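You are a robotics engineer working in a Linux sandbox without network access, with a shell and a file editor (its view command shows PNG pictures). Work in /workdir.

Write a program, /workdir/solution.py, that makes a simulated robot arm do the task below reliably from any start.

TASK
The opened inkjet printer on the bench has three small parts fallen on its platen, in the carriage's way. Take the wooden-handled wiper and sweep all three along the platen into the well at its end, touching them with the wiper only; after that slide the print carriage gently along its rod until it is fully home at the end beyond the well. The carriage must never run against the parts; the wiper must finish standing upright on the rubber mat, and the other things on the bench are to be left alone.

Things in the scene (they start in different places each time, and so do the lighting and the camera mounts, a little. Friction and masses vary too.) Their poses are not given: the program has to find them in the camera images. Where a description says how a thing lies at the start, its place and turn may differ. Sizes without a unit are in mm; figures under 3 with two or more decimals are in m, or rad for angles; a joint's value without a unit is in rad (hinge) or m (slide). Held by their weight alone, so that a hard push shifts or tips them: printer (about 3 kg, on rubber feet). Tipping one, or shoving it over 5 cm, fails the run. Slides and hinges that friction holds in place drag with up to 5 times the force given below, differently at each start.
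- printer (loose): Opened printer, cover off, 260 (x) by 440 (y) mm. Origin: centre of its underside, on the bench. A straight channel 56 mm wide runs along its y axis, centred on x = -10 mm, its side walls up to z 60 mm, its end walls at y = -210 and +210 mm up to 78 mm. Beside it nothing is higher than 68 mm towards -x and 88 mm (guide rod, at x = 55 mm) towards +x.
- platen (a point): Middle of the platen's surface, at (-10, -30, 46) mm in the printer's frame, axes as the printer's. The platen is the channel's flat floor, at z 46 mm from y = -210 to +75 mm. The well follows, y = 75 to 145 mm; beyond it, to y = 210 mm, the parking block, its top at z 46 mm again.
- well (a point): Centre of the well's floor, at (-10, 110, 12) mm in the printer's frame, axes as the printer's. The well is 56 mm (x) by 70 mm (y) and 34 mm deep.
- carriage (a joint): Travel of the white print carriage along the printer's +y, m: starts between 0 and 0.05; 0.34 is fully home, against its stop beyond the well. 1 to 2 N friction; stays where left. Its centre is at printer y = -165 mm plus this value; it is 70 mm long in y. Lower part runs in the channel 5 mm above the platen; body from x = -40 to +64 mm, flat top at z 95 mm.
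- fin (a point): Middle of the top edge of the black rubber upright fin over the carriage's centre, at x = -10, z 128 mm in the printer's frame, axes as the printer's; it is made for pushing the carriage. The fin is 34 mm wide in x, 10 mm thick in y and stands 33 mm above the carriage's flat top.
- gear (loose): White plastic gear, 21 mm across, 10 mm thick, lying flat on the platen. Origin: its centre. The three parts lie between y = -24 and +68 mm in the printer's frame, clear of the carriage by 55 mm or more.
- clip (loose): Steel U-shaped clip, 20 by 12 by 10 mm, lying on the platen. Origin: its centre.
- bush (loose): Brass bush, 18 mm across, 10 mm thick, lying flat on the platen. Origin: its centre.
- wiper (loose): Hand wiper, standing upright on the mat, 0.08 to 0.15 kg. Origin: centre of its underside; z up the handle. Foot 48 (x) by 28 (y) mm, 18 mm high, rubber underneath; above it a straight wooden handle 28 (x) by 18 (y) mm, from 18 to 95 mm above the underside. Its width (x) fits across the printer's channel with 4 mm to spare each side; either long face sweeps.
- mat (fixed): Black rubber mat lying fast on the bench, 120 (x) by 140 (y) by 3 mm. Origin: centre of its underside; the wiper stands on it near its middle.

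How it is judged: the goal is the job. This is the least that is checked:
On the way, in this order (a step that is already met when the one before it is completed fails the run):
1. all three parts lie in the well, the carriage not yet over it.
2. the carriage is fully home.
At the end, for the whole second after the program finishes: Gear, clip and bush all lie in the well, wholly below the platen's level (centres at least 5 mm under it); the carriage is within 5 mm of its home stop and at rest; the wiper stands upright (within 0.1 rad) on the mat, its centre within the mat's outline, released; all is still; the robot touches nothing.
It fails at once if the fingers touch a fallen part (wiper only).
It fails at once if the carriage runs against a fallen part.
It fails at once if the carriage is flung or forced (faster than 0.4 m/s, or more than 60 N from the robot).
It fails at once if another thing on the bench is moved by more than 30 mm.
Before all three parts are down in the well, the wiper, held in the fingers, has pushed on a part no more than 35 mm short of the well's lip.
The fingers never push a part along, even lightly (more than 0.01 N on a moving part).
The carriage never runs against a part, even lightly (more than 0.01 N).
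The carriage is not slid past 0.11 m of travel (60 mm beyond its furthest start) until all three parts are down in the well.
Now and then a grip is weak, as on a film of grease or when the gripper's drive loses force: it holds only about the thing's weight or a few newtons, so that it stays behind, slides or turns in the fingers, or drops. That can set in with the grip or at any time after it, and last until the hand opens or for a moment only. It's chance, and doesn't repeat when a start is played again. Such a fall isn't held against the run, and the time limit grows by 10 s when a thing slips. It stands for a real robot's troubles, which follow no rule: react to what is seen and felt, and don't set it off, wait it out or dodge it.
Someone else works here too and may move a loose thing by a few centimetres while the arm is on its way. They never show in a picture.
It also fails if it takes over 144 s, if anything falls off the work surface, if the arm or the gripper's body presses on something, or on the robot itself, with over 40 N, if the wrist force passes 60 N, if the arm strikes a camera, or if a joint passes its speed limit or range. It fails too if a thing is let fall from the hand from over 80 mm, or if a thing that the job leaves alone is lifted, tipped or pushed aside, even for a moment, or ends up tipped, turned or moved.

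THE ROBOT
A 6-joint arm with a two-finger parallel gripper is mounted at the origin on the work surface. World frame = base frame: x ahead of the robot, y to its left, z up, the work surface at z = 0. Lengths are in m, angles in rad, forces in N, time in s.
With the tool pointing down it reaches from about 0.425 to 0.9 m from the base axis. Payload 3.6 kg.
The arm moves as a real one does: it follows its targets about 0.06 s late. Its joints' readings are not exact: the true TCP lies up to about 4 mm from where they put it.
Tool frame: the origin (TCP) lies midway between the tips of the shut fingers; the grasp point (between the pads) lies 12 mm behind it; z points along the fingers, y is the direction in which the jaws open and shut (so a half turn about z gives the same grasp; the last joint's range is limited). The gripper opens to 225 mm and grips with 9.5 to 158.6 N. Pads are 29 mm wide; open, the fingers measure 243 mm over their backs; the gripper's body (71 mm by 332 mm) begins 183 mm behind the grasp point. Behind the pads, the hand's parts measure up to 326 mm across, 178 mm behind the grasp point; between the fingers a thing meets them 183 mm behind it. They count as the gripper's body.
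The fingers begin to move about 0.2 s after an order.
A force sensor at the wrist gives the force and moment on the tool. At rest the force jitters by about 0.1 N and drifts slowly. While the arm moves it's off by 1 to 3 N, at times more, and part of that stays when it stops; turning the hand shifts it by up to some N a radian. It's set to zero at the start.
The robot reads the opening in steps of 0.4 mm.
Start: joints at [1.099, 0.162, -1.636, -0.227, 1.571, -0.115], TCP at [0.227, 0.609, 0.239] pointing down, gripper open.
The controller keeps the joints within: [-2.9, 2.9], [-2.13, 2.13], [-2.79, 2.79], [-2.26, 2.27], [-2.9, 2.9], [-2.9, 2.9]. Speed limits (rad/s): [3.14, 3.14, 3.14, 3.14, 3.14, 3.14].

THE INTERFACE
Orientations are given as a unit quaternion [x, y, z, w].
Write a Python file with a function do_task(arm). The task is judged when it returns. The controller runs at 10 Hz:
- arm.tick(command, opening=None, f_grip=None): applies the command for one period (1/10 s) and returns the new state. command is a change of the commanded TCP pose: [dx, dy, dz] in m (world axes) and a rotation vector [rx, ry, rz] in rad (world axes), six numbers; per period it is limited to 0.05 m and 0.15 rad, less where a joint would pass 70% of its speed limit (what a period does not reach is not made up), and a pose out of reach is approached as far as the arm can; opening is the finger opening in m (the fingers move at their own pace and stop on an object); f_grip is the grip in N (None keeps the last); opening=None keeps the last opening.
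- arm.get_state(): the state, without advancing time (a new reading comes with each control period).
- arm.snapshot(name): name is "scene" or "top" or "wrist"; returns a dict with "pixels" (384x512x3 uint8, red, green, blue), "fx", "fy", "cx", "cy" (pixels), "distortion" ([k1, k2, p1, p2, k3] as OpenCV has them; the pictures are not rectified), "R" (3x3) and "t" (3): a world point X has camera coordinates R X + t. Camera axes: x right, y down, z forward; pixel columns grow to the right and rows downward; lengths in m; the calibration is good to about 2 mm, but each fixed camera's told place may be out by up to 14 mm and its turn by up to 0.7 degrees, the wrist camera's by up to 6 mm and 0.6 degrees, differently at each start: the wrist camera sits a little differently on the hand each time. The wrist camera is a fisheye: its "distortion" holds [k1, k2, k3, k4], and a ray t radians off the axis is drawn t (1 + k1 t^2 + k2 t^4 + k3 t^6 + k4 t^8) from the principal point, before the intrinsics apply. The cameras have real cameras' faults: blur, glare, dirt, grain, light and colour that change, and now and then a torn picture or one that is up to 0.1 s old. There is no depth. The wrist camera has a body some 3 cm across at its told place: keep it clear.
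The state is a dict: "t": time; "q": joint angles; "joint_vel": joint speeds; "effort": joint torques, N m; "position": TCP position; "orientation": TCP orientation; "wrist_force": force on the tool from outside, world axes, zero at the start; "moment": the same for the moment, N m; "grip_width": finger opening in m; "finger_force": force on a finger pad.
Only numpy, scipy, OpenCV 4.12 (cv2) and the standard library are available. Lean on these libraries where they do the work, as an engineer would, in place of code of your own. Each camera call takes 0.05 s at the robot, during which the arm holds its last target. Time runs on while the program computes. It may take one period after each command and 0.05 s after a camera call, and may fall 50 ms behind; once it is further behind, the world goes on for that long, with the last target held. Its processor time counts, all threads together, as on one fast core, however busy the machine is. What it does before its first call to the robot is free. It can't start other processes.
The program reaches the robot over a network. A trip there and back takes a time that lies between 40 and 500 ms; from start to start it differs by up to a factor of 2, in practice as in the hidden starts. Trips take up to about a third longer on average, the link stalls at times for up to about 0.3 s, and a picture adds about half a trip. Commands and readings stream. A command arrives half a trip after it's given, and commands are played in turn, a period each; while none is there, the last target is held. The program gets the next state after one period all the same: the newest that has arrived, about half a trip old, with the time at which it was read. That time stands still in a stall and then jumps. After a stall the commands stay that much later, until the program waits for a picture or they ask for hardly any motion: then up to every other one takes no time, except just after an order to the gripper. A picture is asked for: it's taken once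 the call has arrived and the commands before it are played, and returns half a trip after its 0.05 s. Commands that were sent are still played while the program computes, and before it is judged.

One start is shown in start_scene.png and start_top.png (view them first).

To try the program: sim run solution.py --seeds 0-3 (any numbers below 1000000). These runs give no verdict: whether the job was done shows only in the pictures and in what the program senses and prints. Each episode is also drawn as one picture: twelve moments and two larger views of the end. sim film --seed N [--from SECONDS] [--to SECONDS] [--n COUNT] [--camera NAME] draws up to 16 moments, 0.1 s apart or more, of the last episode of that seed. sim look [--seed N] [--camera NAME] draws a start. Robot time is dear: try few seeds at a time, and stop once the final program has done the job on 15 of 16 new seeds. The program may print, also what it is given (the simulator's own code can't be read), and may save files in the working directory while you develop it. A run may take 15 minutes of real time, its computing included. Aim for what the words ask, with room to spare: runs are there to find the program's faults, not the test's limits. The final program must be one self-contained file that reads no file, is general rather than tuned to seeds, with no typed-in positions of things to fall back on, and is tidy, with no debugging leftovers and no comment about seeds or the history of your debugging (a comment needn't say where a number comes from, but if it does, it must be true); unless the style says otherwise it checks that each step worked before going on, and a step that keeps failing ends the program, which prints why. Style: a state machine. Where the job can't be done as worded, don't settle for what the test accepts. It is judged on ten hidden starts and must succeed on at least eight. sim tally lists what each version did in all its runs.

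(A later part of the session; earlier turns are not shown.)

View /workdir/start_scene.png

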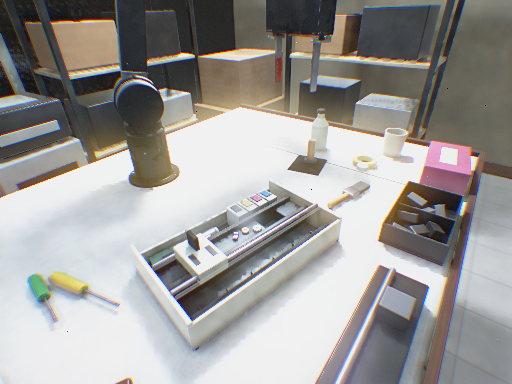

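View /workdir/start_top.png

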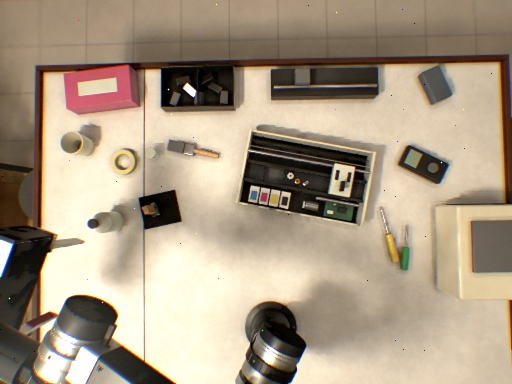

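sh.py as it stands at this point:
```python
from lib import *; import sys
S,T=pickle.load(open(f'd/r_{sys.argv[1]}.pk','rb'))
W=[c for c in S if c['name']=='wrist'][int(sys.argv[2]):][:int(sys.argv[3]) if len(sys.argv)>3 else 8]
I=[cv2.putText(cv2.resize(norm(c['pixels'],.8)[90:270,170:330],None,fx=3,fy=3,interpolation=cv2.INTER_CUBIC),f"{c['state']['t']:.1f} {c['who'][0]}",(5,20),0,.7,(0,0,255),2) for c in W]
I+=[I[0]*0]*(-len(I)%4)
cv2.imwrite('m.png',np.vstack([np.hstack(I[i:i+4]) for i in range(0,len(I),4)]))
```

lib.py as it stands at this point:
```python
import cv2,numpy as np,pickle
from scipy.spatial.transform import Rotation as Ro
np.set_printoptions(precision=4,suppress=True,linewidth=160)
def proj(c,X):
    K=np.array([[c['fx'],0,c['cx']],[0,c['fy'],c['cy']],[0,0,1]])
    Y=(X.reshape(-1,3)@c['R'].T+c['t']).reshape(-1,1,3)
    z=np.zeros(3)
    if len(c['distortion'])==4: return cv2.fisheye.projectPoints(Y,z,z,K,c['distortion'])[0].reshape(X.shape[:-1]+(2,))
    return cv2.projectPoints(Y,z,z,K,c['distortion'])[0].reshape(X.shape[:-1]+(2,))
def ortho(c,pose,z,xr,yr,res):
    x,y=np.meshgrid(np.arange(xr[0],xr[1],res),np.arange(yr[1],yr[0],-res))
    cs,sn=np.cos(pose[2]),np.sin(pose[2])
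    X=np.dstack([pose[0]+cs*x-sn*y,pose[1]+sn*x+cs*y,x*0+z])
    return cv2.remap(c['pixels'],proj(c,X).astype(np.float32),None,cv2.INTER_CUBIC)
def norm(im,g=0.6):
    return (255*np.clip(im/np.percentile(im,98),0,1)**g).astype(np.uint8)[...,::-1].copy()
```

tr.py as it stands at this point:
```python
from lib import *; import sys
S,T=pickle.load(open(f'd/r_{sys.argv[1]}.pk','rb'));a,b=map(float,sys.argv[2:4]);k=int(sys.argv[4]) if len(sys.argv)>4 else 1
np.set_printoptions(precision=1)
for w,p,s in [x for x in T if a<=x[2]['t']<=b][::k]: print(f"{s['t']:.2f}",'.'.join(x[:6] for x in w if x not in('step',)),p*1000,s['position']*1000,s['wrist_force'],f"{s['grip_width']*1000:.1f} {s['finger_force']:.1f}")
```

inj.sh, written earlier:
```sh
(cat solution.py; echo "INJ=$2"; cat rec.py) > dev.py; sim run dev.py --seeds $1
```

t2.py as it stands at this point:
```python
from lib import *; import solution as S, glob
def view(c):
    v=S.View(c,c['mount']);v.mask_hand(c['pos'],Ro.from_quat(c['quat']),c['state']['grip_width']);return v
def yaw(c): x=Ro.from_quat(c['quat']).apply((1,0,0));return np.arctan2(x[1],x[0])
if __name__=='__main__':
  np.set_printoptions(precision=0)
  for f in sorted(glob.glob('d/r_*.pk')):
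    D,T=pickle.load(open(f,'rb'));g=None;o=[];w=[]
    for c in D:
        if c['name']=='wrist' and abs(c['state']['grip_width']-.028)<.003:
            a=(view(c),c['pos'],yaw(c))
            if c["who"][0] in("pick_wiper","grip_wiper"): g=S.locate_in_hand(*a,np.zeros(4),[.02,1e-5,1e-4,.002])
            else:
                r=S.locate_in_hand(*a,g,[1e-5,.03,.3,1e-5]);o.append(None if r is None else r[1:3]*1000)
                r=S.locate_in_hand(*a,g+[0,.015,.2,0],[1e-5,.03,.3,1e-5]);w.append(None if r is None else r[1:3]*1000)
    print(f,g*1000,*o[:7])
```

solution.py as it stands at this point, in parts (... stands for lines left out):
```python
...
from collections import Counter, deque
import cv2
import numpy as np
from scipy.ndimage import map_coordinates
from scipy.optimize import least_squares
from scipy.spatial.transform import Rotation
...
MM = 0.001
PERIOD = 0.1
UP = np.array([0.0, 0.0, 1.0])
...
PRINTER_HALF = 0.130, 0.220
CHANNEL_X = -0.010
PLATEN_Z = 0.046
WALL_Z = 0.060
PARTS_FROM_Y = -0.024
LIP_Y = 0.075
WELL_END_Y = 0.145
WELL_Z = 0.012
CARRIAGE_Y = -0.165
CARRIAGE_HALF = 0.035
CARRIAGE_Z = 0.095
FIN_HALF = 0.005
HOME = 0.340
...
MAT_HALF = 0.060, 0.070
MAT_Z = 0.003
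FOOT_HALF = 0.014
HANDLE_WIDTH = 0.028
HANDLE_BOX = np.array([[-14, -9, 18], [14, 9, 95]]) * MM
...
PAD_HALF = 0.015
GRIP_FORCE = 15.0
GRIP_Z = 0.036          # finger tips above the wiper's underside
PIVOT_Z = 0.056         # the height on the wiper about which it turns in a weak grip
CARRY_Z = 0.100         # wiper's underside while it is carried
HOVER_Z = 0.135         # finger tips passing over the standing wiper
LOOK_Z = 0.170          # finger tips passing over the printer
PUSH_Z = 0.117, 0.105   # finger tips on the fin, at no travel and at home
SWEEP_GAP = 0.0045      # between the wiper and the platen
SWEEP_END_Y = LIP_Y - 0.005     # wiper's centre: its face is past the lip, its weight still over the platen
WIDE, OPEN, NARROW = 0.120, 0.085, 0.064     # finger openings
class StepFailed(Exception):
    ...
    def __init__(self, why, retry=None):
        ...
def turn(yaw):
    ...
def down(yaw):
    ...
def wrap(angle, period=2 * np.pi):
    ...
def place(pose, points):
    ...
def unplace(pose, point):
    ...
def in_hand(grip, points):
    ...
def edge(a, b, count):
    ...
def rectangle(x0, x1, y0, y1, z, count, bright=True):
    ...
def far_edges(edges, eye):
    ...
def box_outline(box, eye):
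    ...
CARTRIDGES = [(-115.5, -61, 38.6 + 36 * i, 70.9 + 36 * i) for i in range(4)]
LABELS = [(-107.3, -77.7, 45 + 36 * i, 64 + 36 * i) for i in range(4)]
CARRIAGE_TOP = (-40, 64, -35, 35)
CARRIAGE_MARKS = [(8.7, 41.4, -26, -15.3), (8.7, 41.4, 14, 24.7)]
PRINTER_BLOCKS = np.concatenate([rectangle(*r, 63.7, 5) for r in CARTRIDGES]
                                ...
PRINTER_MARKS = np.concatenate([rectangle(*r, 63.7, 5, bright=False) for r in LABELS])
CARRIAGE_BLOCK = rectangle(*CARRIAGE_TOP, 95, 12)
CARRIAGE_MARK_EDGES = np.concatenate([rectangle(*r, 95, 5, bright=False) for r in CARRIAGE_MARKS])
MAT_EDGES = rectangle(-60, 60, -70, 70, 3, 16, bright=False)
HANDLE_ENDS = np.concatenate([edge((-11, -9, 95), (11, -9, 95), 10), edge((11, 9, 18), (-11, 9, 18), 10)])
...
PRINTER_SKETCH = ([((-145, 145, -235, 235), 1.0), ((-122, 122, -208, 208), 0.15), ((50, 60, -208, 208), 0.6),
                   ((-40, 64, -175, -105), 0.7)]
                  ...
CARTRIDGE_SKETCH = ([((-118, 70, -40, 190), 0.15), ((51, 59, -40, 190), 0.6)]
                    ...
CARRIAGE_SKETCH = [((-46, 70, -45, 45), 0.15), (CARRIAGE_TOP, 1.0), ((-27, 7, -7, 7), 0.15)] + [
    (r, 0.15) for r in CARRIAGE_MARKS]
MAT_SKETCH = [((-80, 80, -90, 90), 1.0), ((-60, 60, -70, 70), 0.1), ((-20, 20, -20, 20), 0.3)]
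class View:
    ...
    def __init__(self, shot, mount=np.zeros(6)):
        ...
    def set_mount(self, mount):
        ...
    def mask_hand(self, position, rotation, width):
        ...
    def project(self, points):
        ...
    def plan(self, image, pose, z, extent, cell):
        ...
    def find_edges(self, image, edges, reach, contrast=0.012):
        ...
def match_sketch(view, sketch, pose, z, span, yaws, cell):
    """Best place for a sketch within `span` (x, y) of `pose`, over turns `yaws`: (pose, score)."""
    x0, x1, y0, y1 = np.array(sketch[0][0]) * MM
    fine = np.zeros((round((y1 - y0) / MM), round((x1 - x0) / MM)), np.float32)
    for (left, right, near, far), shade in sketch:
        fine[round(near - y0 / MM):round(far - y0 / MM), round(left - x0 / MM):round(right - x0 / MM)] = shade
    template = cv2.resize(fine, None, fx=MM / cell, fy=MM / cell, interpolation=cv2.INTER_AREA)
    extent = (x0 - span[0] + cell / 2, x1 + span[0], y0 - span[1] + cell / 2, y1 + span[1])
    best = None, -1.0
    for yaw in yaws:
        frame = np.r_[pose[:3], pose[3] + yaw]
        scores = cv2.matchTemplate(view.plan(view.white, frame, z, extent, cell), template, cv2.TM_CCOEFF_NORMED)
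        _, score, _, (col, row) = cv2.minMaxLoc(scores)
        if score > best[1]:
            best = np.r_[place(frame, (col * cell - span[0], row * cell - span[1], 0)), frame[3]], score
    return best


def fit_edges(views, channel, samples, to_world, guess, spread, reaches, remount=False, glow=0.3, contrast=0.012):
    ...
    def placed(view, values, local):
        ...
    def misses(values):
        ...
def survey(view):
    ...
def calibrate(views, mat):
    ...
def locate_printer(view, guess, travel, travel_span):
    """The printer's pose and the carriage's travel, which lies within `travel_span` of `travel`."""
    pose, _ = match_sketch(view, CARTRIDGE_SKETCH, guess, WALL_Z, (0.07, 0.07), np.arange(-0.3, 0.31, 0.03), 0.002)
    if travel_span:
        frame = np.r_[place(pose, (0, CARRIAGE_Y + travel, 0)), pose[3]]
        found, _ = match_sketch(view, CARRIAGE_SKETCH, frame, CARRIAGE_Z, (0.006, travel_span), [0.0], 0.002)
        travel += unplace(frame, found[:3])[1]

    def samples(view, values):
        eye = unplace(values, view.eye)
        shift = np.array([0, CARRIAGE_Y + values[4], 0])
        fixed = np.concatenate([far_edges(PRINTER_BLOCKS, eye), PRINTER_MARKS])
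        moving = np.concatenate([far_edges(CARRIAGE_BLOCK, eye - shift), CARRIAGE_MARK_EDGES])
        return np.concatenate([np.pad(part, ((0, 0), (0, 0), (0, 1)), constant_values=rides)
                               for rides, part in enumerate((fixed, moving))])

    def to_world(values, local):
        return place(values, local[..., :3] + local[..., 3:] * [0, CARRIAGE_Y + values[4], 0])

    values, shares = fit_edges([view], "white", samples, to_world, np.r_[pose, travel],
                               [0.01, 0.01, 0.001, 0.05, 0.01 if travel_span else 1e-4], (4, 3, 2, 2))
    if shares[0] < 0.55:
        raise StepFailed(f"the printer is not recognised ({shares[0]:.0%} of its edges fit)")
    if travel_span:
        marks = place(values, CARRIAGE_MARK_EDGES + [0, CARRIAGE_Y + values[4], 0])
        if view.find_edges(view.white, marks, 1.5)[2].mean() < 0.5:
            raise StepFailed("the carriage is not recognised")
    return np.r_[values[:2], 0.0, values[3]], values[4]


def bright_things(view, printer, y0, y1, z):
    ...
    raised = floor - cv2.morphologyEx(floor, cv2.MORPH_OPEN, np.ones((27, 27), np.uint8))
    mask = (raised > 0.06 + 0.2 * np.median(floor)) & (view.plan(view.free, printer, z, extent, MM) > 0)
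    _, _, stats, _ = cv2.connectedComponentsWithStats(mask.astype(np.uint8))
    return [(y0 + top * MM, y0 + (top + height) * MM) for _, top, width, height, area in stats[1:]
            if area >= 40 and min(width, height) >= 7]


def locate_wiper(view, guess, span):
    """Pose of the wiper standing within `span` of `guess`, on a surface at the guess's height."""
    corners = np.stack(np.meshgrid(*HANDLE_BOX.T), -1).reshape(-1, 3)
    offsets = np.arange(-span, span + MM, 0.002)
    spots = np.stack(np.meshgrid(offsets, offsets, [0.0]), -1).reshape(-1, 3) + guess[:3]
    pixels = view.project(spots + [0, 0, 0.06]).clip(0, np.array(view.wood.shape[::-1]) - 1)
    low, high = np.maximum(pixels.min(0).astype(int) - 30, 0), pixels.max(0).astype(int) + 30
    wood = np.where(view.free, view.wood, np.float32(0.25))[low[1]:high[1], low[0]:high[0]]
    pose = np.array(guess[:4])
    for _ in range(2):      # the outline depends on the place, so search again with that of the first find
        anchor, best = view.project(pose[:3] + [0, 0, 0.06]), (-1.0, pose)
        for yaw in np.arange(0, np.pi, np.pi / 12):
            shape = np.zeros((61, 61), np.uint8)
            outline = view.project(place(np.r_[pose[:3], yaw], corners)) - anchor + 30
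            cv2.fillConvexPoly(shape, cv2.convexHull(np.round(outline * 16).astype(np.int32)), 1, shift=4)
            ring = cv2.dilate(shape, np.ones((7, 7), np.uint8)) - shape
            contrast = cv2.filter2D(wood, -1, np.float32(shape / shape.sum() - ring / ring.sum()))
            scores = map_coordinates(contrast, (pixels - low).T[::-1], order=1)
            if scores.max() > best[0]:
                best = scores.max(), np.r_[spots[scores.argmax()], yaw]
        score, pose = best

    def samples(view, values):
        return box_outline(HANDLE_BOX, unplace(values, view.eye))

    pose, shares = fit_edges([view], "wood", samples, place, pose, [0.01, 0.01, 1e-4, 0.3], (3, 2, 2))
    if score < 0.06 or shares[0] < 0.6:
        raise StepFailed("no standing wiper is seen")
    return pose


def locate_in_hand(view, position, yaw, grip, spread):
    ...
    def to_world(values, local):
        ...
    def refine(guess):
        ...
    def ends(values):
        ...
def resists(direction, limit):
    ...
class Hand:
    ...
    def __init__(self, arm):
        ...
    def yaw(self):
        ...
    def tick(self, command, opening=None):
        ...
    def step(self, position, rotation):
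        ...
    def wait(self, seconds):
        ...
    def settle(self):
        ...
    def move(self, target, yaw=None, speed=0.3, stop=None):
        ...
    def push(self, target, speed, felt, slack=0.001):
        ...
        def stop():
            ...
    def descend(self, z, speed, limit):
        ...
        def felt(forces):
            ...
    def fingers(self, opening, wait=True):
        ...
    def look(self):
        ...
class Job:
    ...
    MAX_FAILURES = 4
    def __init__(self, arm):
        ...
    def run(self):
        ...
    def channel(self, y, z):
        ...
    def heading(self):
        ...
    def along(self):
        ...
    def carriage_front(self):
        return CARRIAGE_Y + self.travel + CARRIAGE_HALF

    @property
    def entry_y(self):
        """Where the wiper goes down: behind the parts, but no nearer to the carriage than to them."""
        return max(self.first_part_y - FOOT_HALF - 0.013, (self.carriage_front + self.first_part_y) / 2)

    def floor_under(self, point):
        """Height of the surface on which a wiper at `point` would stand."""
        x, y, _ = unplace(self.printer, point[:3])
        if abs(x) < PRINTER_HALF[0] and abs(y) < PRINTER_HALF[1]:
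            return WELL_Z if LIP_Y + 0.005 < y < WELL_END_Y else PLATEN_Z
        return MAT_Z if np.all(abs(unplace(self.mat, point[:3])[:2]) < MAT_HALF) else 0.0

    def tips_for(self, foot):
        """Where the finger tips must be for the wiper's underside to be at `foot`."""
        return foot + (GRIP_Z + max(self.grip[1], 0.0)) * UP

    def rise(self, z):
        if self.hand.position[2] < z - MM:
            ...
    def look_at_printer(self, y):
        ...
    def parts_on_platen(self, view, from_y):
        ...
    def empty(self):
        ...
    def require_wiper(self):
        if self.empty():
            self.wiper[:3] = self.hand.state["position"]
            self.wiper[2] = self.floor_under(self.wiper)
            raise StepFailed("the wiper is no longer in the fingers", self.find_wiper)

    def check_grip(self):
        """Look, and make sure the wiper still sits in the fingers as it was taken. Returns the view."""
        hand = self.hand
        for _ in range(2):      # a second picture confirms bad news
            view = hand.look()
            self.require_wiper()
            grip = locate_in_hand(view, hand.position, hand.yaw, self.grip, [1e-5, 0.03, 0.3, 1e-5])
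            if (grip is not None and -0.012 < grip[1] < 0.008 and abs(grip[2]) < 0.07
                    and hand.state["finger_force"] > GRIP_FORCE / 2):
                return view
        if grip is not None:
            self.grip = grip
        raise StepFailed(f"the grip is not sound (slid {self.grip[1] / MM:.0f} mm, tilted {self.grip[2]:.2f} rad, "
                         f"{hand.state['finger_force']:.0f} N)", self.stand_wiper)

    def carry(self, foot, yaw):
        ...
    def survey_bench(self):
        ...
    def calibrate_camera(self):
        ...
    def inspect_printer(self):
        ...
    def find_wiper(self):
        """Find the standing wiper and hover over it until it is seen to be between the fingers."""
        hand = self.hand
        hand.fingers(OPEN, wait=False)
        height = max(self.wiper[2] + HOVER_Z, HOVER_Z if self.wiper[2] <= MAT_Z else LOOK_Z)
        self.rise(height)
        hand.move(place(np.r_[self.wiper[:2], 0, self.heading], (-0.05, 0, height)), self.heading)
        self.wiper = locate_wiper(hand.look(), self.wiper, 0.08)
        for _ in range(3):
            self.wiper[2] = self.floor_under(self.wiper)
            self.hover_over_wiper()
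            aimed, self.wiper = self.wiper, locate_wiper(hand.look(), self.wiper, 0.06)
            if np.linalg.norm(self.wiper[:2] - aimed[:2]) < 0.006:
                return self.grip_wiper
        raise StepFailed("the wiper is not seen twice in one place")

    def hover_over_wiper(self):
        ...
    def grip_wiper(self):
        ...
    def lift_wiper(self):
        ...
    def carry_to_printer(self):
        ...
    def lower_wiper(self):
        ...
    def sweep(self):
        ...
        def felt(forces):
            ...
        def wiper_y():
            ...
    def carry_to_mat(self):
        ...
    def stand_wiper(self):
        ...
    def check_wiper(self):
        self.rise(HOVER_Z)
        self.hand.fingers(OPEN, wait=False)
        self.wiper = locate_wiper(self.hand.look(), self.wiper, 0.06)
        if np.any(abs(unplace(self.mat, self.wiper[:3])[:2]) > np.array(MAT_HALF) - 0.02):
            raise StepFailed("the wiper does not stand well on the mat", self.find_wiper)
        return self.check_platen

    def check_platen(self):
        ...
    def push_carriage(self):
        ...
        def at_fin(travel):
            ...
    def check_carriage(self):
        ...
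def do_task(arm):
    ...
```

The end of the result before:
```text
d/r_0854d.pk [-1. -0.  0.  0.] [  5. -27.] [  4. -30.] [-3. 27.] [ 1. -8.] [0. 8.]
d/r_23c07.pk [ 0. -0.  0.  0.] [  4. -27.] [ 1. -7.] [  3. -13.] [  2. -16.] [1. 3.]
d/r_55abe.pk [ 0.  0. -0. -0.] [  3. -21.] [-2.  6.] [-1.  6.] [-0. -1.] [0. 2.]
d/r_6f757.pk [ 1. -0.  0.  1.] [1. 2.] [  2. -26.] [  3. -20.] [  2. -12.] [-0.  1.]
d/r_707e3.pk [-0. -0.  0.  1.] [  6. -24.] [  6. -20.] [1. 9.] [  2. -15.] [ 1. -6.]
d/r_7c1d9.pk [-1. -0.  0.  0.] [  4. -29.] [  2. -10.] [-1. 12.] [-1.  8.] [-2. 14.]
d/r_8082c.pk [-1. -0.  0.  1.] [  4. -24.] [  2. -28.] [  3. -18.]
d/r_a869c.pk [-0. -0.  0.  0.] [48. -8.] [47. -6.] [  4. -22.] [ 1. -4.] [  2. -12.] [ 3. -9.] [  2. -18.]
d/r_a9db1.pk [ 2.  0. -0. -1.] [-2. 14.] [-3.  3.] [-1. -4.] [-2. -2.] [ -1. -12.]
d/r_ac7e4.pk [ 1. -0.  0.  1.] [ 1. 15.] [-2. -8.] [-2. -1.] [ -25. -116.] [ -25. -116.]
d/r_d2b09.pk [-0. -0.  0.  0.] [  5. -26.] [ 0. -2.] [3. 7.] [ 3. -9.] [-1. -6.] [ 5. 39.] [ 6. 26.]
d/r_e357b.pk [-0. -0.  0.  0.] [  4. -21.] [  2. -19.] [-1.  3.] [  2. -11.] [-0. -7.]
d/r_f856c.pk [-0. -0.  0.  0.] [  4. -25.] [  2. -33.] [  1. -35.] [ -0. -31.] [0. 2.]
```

```bash
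cd /workdir; sed -i 's/-0.012 < grip\[1\] < 0.008 and abs(grip\[2\]) < 0.07/abs(grip[1]) < 0.01 and abs(grip[2]) < 0.08/' solution.py; bash inj.sh 11 "('sweep',False,14,999)"; bash inj.sh 12 "('lower_wiper',False,3,2)"; bash inj.sh 13 "('lift_wiper',True,2,999)"
```

```text
seed 11: ran (103.74 s, 3.6 s of it while the program computed)
  peaks (forces smoothed over 0.04 s; joint_speed as a share of its limit): {'wrist_N': 15.34, 'joint_speed': 0.39}
  printed:
      0.0 s  survey_bench
      0.0 s  calibrate_camera
     17.2 s  inspect_printer
     20.8 s  find_wiper
     26.4 s  grip_wiper
     31.1 s  lift_wiper
     33.2 s  carry_to_printer
     37.6 s  lower_wiper
     42.0 s  sweep
       INJECT 43.25 [ 0.3918 -0.1988  0.0865]
             the grip is not sound (slid -1 mm, tilted 0.04 rad, 0 N)
     46.9 s  stand_wiper
     48.8 s  find_wiper
             no standing wiper is seen
     53.4 s  find_wiper
             no standing wiper is seen
     57.5 s  find_wiper
     61.5 s  grip_wiper
             the fingers, 56 mm apart, are not squarely on the handle
     66.6 s  find_wiper
             no standing wiper is seen
     71.0 s  find_wiper
     75.0 s  grip_wiper
             the fingers, 56 mm apart, are not squarely on the handle
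     80.0 s  find_wiper
     86.0 s  grip_wiper
             the fingers, 56 mm apart, are not squarely on the handle
     91.1 s  find_wiper
     97.0 s  grip_wiper
             the fingers, 56 mm apart, are not squarely on the handle
    Giving up: grip_wiper keeps failing (the fingers, 56 mm apart, are not squarely on the handle).
    d/r_8082c.pk
seed 11 drawn, picture: /workdir/pics/film_19_11.png
1 run
seed 12: ran (104.82 s, 2.44 s of it while the program computed)
  peaks (forces smoothed over 0.04 s; joint_speed as a share of its limit): {'wrist_N': 32.98, 'joint_speed': 0.39}
  printed:
      0.0 s  survey_bench
      0.0 s  calibrate_camera
     18.3 s  inspect_printer
     21.1 s  find_wiper
     26.9 s  grip_wiper
     31.8 s  lift_wiper
     34.1 s  carry_to_printer
     37.6 s  lower_wiper
       INJECT 37.95 [ 0.5771 -0.0288  0.124 ]
             the grip is not sound (slid 15 mm, tilted 0.08 rad, 15 N)
     42.0 s  stand_wiper
     45.4 s  find_wiper
     49.4 s  grip_wiper
     54.4 s  lift_wiper
     56.2 s  carry_to_printer
     57.5 s  lower_wiper
     62.1 s  sweep
     66.0 s  sweep
     70.1 s  lift_wiper
     71.8 s  carry_to_mat
     74.8 s  stand_wiper
     79.2 s  check_wiper
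     81.5 s  check_platen
     85.4 s  push_carriage
     99.8 s  check_carriage
             the printer is not recognised (16% of its edges fit)
    101.5 s  check_carriage
             carriage seen at 340.6 mm
    Done: the parts are in the well, the carriage is home and the wiper stands on the mat.
    d/r_ac7e4.pk
seed 12 drawn, picture: /workdir/pics/film_20_12.png
1 run
seed 13: ran (100.53 s, 2.16 s of it while the program computed)
  peaks (forces smoothed over 0.04 s; joint_speed as a share of its limit): {'wrist_N': 11.99, 'joint_speed': 0.4}
  printed:
      0.0 s  survey_bench
      0.0 s  calibrate_camera
     19.0 s  inspect_printer
     22.3 s  find_wiper
     28.1 s  grip_wiper
     33.1 s  lift_wiper
     35.5 s  carry_to_printer
     39.4 s  lower_wiper
     44.2 s  sweep
     48.4 s  sweep
     52.6 s  lift_wiper
       INJECT 52.7417 [0.5742 0.0304 0.0964]
             the grip is not sound (slid 55 mm, tilted 0.02 rad, 0 N)
     55.9 s  stand_wiper
     57.2 s  find_wiper
     61.4 s  grip_wiper
     66.5 s  lift_wiper
     68.5 s  carry_to_mat
     71.8 s  stand_wiper
     76.3 s  check_wiper
     78.8 s  check_platen
     83.0 s  push_carriage
     96.9 s  check_carriage
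             carriage seen at 339.9 mm
    Done: the parts are in the well, the carriage is home and the wiper stands on the mat.
    d/r_9cb4b.pk
seed 13 drawn, picture: /workdir/pics/film_21_13.png
1 run
```

```bash
cd /workdir; python3 sh.py 8082c 13 8; python3 -c "
from lib import *
D,T=pickle.load(open('d/r_ac7e4.pk','rb'));cv2.imwrite('m2.png',np.hstack([c['pixels'][...,::-1] for c in D[-2:]]))"; python3 tr.py 8082c 46.5 50.5 2
```

View /workdir/m.png

View /workdir/m2.png

```text
46.98 stand_.move.tick [ 396.9 -172.7   86.5] [ 396.7 -172.5   87. ] [-0.1 -0.2  0.3] 31.2 0.0
47.14 stand_.descen.push.move.tick [ 396.9 -172.7   85.7] [ 396.7 -172.5   87. ] [-0.  -0.3  0.2] 31.2 0.0
47.37 stand_.descen.push.move.tick [ 396.9 -172.7   84. ] [ 396.7 -172.5   87. ] [ 0.2 -0.   0.4] 31.2 0.0
47.53 stand_.descen.push.wait.tick [ 396.9 -172.7   84. ] [ 396.7 -172.5   87. ] [-0.1 -0.1  0.6] 31.2 0.0
47.75 stand_.descen.push.wait.tick [ 396.9 -172.7   84. ] [ 397.  -172.7   85.5] [ 0.2 -0.   0.1] 31.2 0.0
47.93 stand_.finger.tick [ 396.9 -172.7   84. ] [ 396.9 -172.6   84.7] [0.  0.2 0.2] 31.2 0.0
48.17 stand_.finger.wait.tick [ 396.9 -172.7   84. ] [ 396.9 -172.6   84.5] [0.1 0.  0.2] 31.2 0.0
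48.33 stand_.finger.wait.tick [ 396.9 -172.7   84. ] [ 396.9 -172.6   84.5] [ 0.1 -0.1  0.5] 31.2 0.0
48.58 stand_.finger.wait.tick [ 396.9 -172.7   84. ] [ 397.1 -172.4   84.5] [0.2 0.1 0.5] 47.8 0.0
48.75 stand_.finger.wait.tick [ 396.9 -172.7   84. ] [ 397.1 -172.4   84.5] [-0.1 -0.3  0.4] 63.0 0.0
48.96 find_w.rise.move.tick [ 396.9 -172.7   87.6] [ 397.1 -172.4   84.5] [ 0.2 -0.   0.3] 64.1 0.0
49.15 find_w.rise.move.tick [ 396.9 -172.7  105.6] [ 397.1 -172.4   84.5] [ 0.1 -0.   0.2] 64.1 0.0
49.38 find_w.rise.move.tick [ 396.9 -172.7  127.1] [ 395.4 -171.3   84. ] [-0.3  0.1 -2.1] 65.5 0.0
49.51 find_w.rise.move.tick [ 396.9 -172.7  148.7] [ 393.8 -170.3   91.8] [ 0.2 -0.5 -0.6] 80.4 0.0
49.78 find_w.rise.move.tick [ 396.9 -172.7  170.2] [ 394.6 -170.8  120.8] [ 0.1 -0.1  0.2] 85.0 0.0
49.94 find_w.rise.move.tick [ 396.9 -172.7  181. ] [ 394.8 -170.9  137.8] [ 0.3 -0.4 -0.1] 85.0 0.0
50.13 find_w.move.tick [ 389.7 -209.5  181. ] [ 395.  -171.   158.3] [ 0.4 -0.4  0.2] 85.0 0.0
50.38 find_w.look.wait.tick [ 387.3 -221.7  181. ] [ 395.9 -171.7  177.5] [1.1 5.  1.8] 85.0 0.0
```

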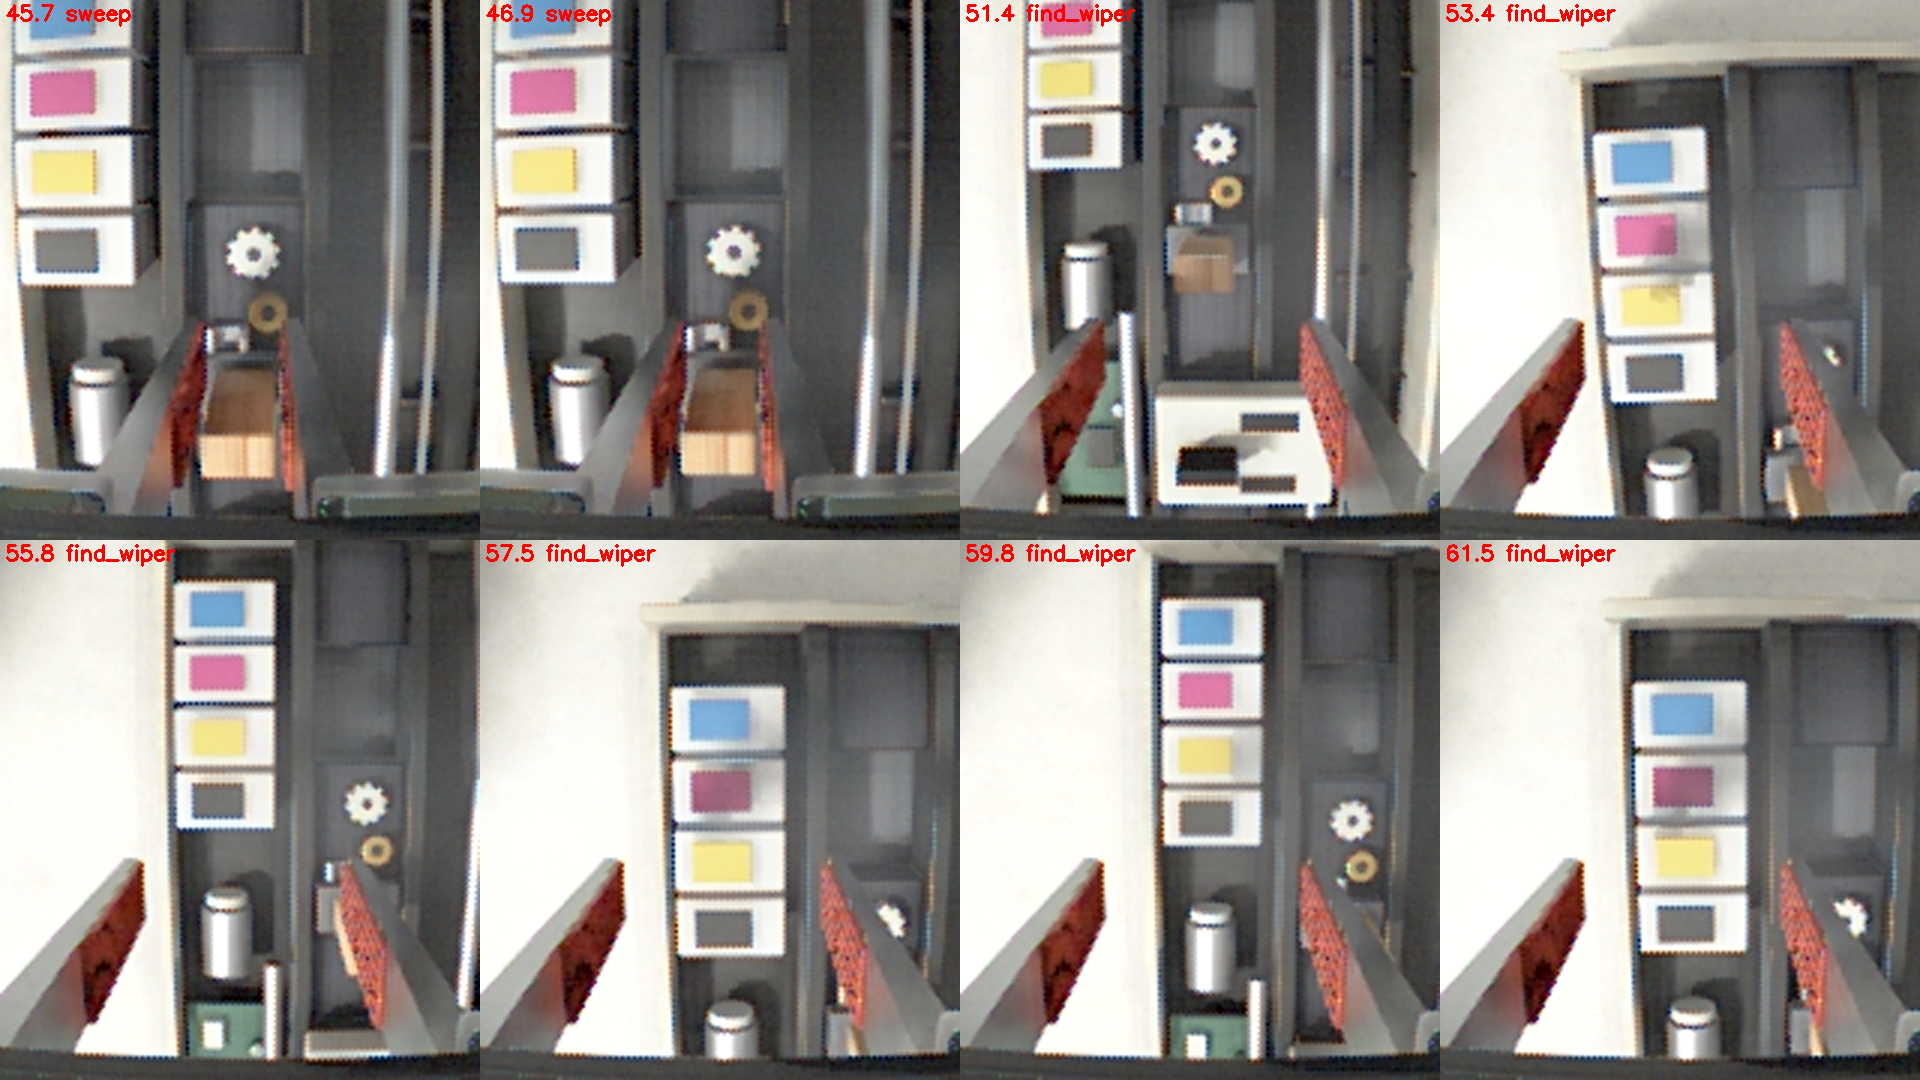

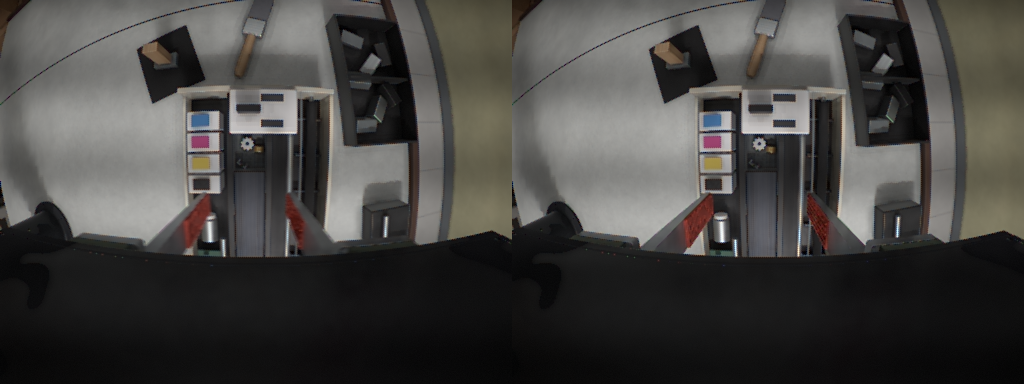

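```bash
cd /workdir; cat > t4.py <<'E'
from t2 import *
for f in sorted(glob.glob('d/r_*.pk')):
  D,T=pickle.load(open(f,'rb'));o=[]
  for c in D:
    if c['who'][0] in('check_carriage','inspect_printer','check_platen','carry_to_printer'):
        v=view(c);g=np.r_[c['job']['printer'][:2],0,c['job']['printer'][3]]
        p,sc=S.match_sketch(v,S.CARTRIDGE_SKETCH,g,S.WALL_Z,(.07,.07),np.arange(-.3,.31,.03),.002)
        o.append(f"{c['who'][0][:8]} {sc:.2f} {np.round(S.unplace(g,p[:3])[:2]*1000)} {p[3]-g[3]:.2f}")
  print(f,' | '.join(o))
E
python3 t4.py
```

```text
d/r_0854d.pk inspect_ 0.77 [12.  2.] 0.03 | check_pl 0.81 [0. 2.] -0.00 | check_ca 0.61 [0. 0.] -0.00
d/r_23c07.pk inspect_ 0.76 [4. 8.] -0.00 | check_pl 0.77 [0. 2.] -0.00 | check_ca 0.54 [0. 0.] -0.00
d/r_55abe.pk inspect_ 0.81 [-8. -6.] 0.03 | check_pl 0.85 [0. 2.] -0.00 | check_ca 0.65 [0. 0.] -0.00
d/r_6f757.pk inspect_ 0.81 [  4. -22.] -0.00 | check_pl 0.84 [0. 2.] -0.00 | check_ca 0.65 [0. 0.] -0.00
d/r_707e3.pk inspect_ 0.79 [0. 0.] -0.00 | check_pl 0.83 [-0.  2.] -0.00 | check_ca 0.61 [0. 0.] -0.00
d/r_7c1d9.pk inspect_ 0.79 [-12.  -4.] -0.00 | check_pl 0.81 [-0.  2.] -0.00 | check_ca 0.60 [ 0. -2.] -0.00
d/r_8082c.pk inspect_ 0.75 [18.  9.] 0.03 | carry_to 0.77 [0. 0.] -0.00
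d/r_9cb4b.pk inspect_ 0.69 [-12. -12.] -0.00 | carry_to 0.71 [0. 0.] -0.00 | check_pl 0.70 [-2.  2.] -0.00 | check_ca 0.61 [ 0. -2.] -0.00
d/r_a869c.pk inspect_ 0.80 [4. 2.] 0.03 | carry_to 0.79 [0. 0.] -0.00 | check_pl 0.83 [0. 2.] -0.00 | check_ca 0.59 [0. 0.] -0.00
d/r_a9db1.pk inspect_ 0.76 [-2.  8.] -0.00 | check_pl 0.79 [2. 4.] 0.03 | check_ca 0.63 [0. 0.] -0.00
d/r_ac7e4.pk inspect_ 0.73 [-0. -8.] -0.00 | carry_to 0.78 [4. 2.] 0.03 | carry_to 0.77 [4. 2.] 0.03 | check_pl 0.74 [0. 0.] -0.00 | check_ca 0.51 [-70. -66.] -0.06 | check_ca 0.46 [ 2. -2.] -0.00
d/r_d2b09.pk inspect_ 0.76 [-6. -0.] 0.03
d/r_e357b.pk inspect_ 0.75 [-2.  8.] -0.00 | check_pl 0.80 [2. 2.] -0.00 | check_ca 0.60 [-0.  8.] -0.00
d/r_f856c.pk inspect_ 0.76 [-2.  2.] -0.00 | check_pl 0.77 [4. 4.] 0.03 | check_ca 0.56 [-16. -46.] -0.12
```

```bash
cd /workdir; python3 - <<'E'
s=open('solution.py').read()
def R(a,b,n=1):
    global s
    assert s.count(a)>=1,a
    s=s.replace(a,b)
R('''    for (left, right, near, far), shade in sketch:
        fine[round(near - y0 / MM):round(far - y0 / MM), round(left - x0 / MM):round(right - x0 / MM)] = shade
''','''    for bounds, shade in sketch:
        left, right, near, far = np.round(bounds - np.array([x0, x0, y0, y0]) / MM).astype(int).clip(0)
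        fine[near:far, left:right] = shade
''')
R('''    pose, _ = match_sketch(view, CARTRIDGE_SKETCH, guess,''','''    carriage = np.add(CARRIAGE_TOP, np.array([0, 0, 1, 1]) * (CARRIAGE_Y + travel) / MM), 0.9
    pose, _ = match_sketch(view, CARTRIDGE_SKETCH + [carriage], guess,''')
R("(0.07, 0.07), np.arange(-0.3, 0.31, 0.03), 0.002)","(0.07, 0.07),\n                           np.arange(-0.3, 0.31, 0.03), 0.002)")
R('''def locate_wiper(view, guess, span):
    """Pose of the wiper standing within `span` of `guess`, on a surface at the guess's height."""''','''def locate_wiper(view, guess, span, floor_under):
    """Pose of the wiper standing within `span` of `guess`, on the surface that floor_under(points) gives."""''')
R('''.reshape(-1, 3) + guess[:3]
''','''.reshape(-1, 3) + guess[:3]
    spots[:, 2] = floor_under(spots)
    spots = spots[np.isfinite(spots[:, 2])]
    if not len(spots):
        raise StepFailed("the wiper is lost where it cannot stand")
    likely = np.exp(-0.5 * (np.linalg.norm(spots[:, :2] - guess[:2], axis=1) / span) ** 2)
''')
R("scores = map_coordinates(contrast, (pixels - low).T[::-1], order=1)","scores = map_coordinates(contrast, (pixels - low).T[::-1], order=1) * likely")
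a=s.index("    def floor_under(");b=s.index("    def tips_for(")
s=s[:a]+'''    def floor_under(self, points):
        """Height of the surface on which a wiper would stand at each point; NaN where there is none."""
        x, y, _ = unplace(self.printer, points).T
        on_mat = np.all(abs(unplace(self.mat, points)[..., :2]) < MAT_HALF, axis=-1)
        in_printer = (abs(x) < PRINTER_HALF[0]) & (abs(y) < PRINTER_HALF[1])
        in_channel = in_printer & (abs(x - CHANNEL_X) < 0.012)
        in_well = in_channel & (LIP_Y + 0.005 < y) & (y < WELL_END_Y)
        return np.select([in_well, in_channel, in_printer, on_mat], [WELL_Z, PLATEN_Z, np.nan, MAT_Z], 0.0)

    def see_wiper(self, span):
        self.wiper = locate_wiper(self.hand.look(), self.wiper, span, self.floor_under)
        self.wiper[2] = np.nan_to_num(self.floor_under(self.wiper[:3]), nan=PLATEN_Z)

'''+s[b:]
R("self.wiper[2] = self.floor_under(self.wiper)\n            raise","self.wiper[2] = np.nan_to_num(self.floor_under(self.wiper[:3]), nan=PLATEN_Z)\n            raise")
R('''        self.wiper = locate_wiper(hand.look(), self.wiper, 0.08)
        for _ in range(3):
            self.wiper[2] = self.floor_under(self.wiper)
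            self.hover_over_wiper()
            aimed, self.wiper = self.wiper, locate_wiper(hand.look(), self.wiper, 0.06)
''','''        self.see_wiper(0.08)
        for _ in range(3):
            aimed = self.wiper
            self.hover_over_wiper()
            self.see_wiper(0.06)
''')
R("self.wiper = locate_wiper(self.hand.look(), self.wiper, 0.06)","self.see_wiper(0.06)")
open('solution.py','w').write(s)
E
cat > t5.py <<'E'
from t2 import *
class A:
    def get_state(s): return dict(position=np.zeros(3),orientation=[0,0,0,1])
import sys
for f in sys.argv[1:] or sorted(glob.glob('d/r_*.pk')):
  D,T=pickle.load(open(f,'rb'));o=[]
  for c in D:
    J=S.Job(A());J.__dict__.update(c['job']);w=c['who']
    try:
      if w[0] in('check_carriage',):
        J.printer[2]=0;p,q=S.locate_printer(view(c),J.printer,J.travel,.04);o.append(f'q{q*1000:.1f}')
      if w[0] in('find_wiper','pick_wiper','check_wiper') and c['state']['grip_width']>.05:
        J.printer[2]=0;p=S.locate_wiper(view(c),J.wiper,.08,J.floor_under);o.append(str(np.round(p*[1e3,1e3,1e3,1],2)[[0,1,3]]))
    except S.StepFailed as e:o.append('FAIL')
  print(f,*o)
E
OMP_NUM_THREADS=1 python3 t5.py
```

```text
d/r_0854d.pk [489.59 193.7    0.22] [489.92 193.92   0.22] q340.3
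d/r_23c07.pk [370.69 353.61   2.94] [371.63 353.38  -0.05] q340.3
d/r_55abe.pk [500.51 247.4    2.85] [501.42 247.82   2.89] q340.0
d/r_6f757.pk [496.26 382.44   2.74] [496.41 382.76   2.76] q339.7
d/r_707e3.pk [462.54 358.12   0.48] [463.01 358.26   0.49] q339.7
d/r_7c1d9.pk [394.97 202.94   0.72] [394.94 203.06   0.69] q339.6
d/r_8082c.pk [456.06 389.96   2.71] [456.76 390.42   2.72] [ 391.3  -195.55   -0.2 ] FAIL FAIL FAIL FAIL FAIL FAIL FAIL FAIL FAIL FAIL FAIL FAIL FAIL FAIL FAIL
d/r_9cb4b.pk [471.44 403.94   2.62] [471.2  403.71   2.63] [570.68  32.85  -0.07] [570.45  33.04  -0.08] [472.54 391.25  -0.11] q339.9
d/r_a869c.pk [497.21 318.06   2.66] [497.65 318.76   2.7 ] [496.98 318.82   2.7 ] [497.53 318.74   2.77] [496.65 318.83   2.73] [497.55 318.99   2.78] [496.28 317.83   2.74] [497.02 317.94   2.82] [478.71 320.12   2.96] q339.9
d/r_a9db1.pk [482.44 362.23   2.42] [481.37 361.85   2.43] q340.2
d/r_ac7e4.pk [468.25 356.81   0.92] [469.44 356.53   0.93] [576.09 -27.69  -0.12] [576.72 -26.05  -0.12] [455.06 334.11  -0.11] q340.5 q340.6
d/r_d2b09.pk [538.   312.66   0.1 ] [538.63 312.91   0.04] [539.47 312.47   0.06]
d/r_e357b.pk [568.95 186.55   0.37] [570.11 187.04   0.44] q340.2
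d/r_f856c.pk [394.99 204.93  -0.09] [395.21 205.16  -0.03] q339.9
```

```bash
cd /workdir; bash inj.sh 11 "('sweep',False,14,999)" | tail -n +9; bash inj.sh 14 "('carry_to_printer',False,1,4)"; bash inj.sh 15 "('carry_to_printer',False,11,4)"
```

```text
     31.3 s  lift_wiper
     33.5 s  carry_to_printer
     37.8 s  lower_wiper
     42.1 s  sweep
       INJECT 43.3417 [ 0.3918 -0.1987  0.0865]
             the grip is not sound (slid -0 mm, tilted 0.00 rad, 0 N)
     47.0 s  stand_wiper
     49.1 s  find_wiper
     53.1 s  grip_wiper
     57.9 s  lift_wiper
     59.7 s  carry_to_printer
     61.0 s  lower_wiper
     65.4 s  sweep
     69.0 s  sweep
     72.8 s  lift_wiper
     74.6 s  carry_to_mat
     78.5 s  stand_wiper
     82.5 s  check_wiper
     84.7 s  check_platen
     89.4 s  push_carriage
    102.7 s  check_carriage
             carriage seen at 339.7 mm
    Done: the parts are in the well, the carriage is home and the wiper stands on the mat.
    d/r_8082c.pk
seed 11 drawn, picture: /workdir/pics/film_22_11.png
1 run
seed 14: ran (60.29 s, 2.03 s of it while the program computed)
  peaks (forces smoothed over 0.04 s; joint_speed as a share of its limit): {'wrist_N': 9.34, 'joint_speed': 0.43}
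  printed:
      0.0 s  survey_bench
      0.0 s  calibrate_camera
     19.0 s  inspect_printer
     22.7 s  find_wiper
     29.4 s  grip_wiper
     34.7 s  lift_wiper
             the wiper is no longer in the fingers
     37.2 s  find_wiper
     42.3 s  grip_wiper
     47.6 s  lift_wiper
     50.0 s  carry_to_printer
       INJECT 50.0417 [0.4776 0.3559 0.136 ]
             the wiper is no longer in the fingers
     51.4 s  find_wiper
             no standing wiper is seen
     53.5 s  find_wiper
             no standing wiper is seen
     55.2 s  find_wiper
             no standing wiper is seen
     56.8 s  find_wiper
             no standing wiper is seen
    Giving up: find_wiper keeps failing (no standing wiper is seen).
    d/r_dc537.pk
seed 14 drawn, picture: /workdir/pics/film_23_14.png
1 run
seed 15: ran (46.38 s, 1.6 s of it while the program computed)
  peaks (forces smoothed over 0.04 s; joint_speed as a share of its limit): {'wrist_N': 9.05, 'joint_speed': 0.39}
  printed:
      0.0 s  survey_bench
      0.0 s  calibrate_camera
     18.1 s  inspect_printer
     21.9 s  find_wiper
     27.9 s  grip_wiper
     33.2 s  lift_wiper
     35.5 s  carry_to_printer
       INJECT 36.4333 [0.5078 0.2281 0.136 ]
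             the wiper is no longer in the fingers
     37.9 s  find_wiper
             no standing wiper is seen
     39.9 s  find_wiper
             no standing wiper is seen
     41.5 s  find_wiper
             no standing wiper is seen
     43.1 s  find_wiper
             no standing wiper is seen
    Giving up: find_wiper keeps failing (no standing wiper is seen).
    d/r_89087.pk
seed 15 drawn, picture: /workdir/pics/film_24_15.png
1 run
```

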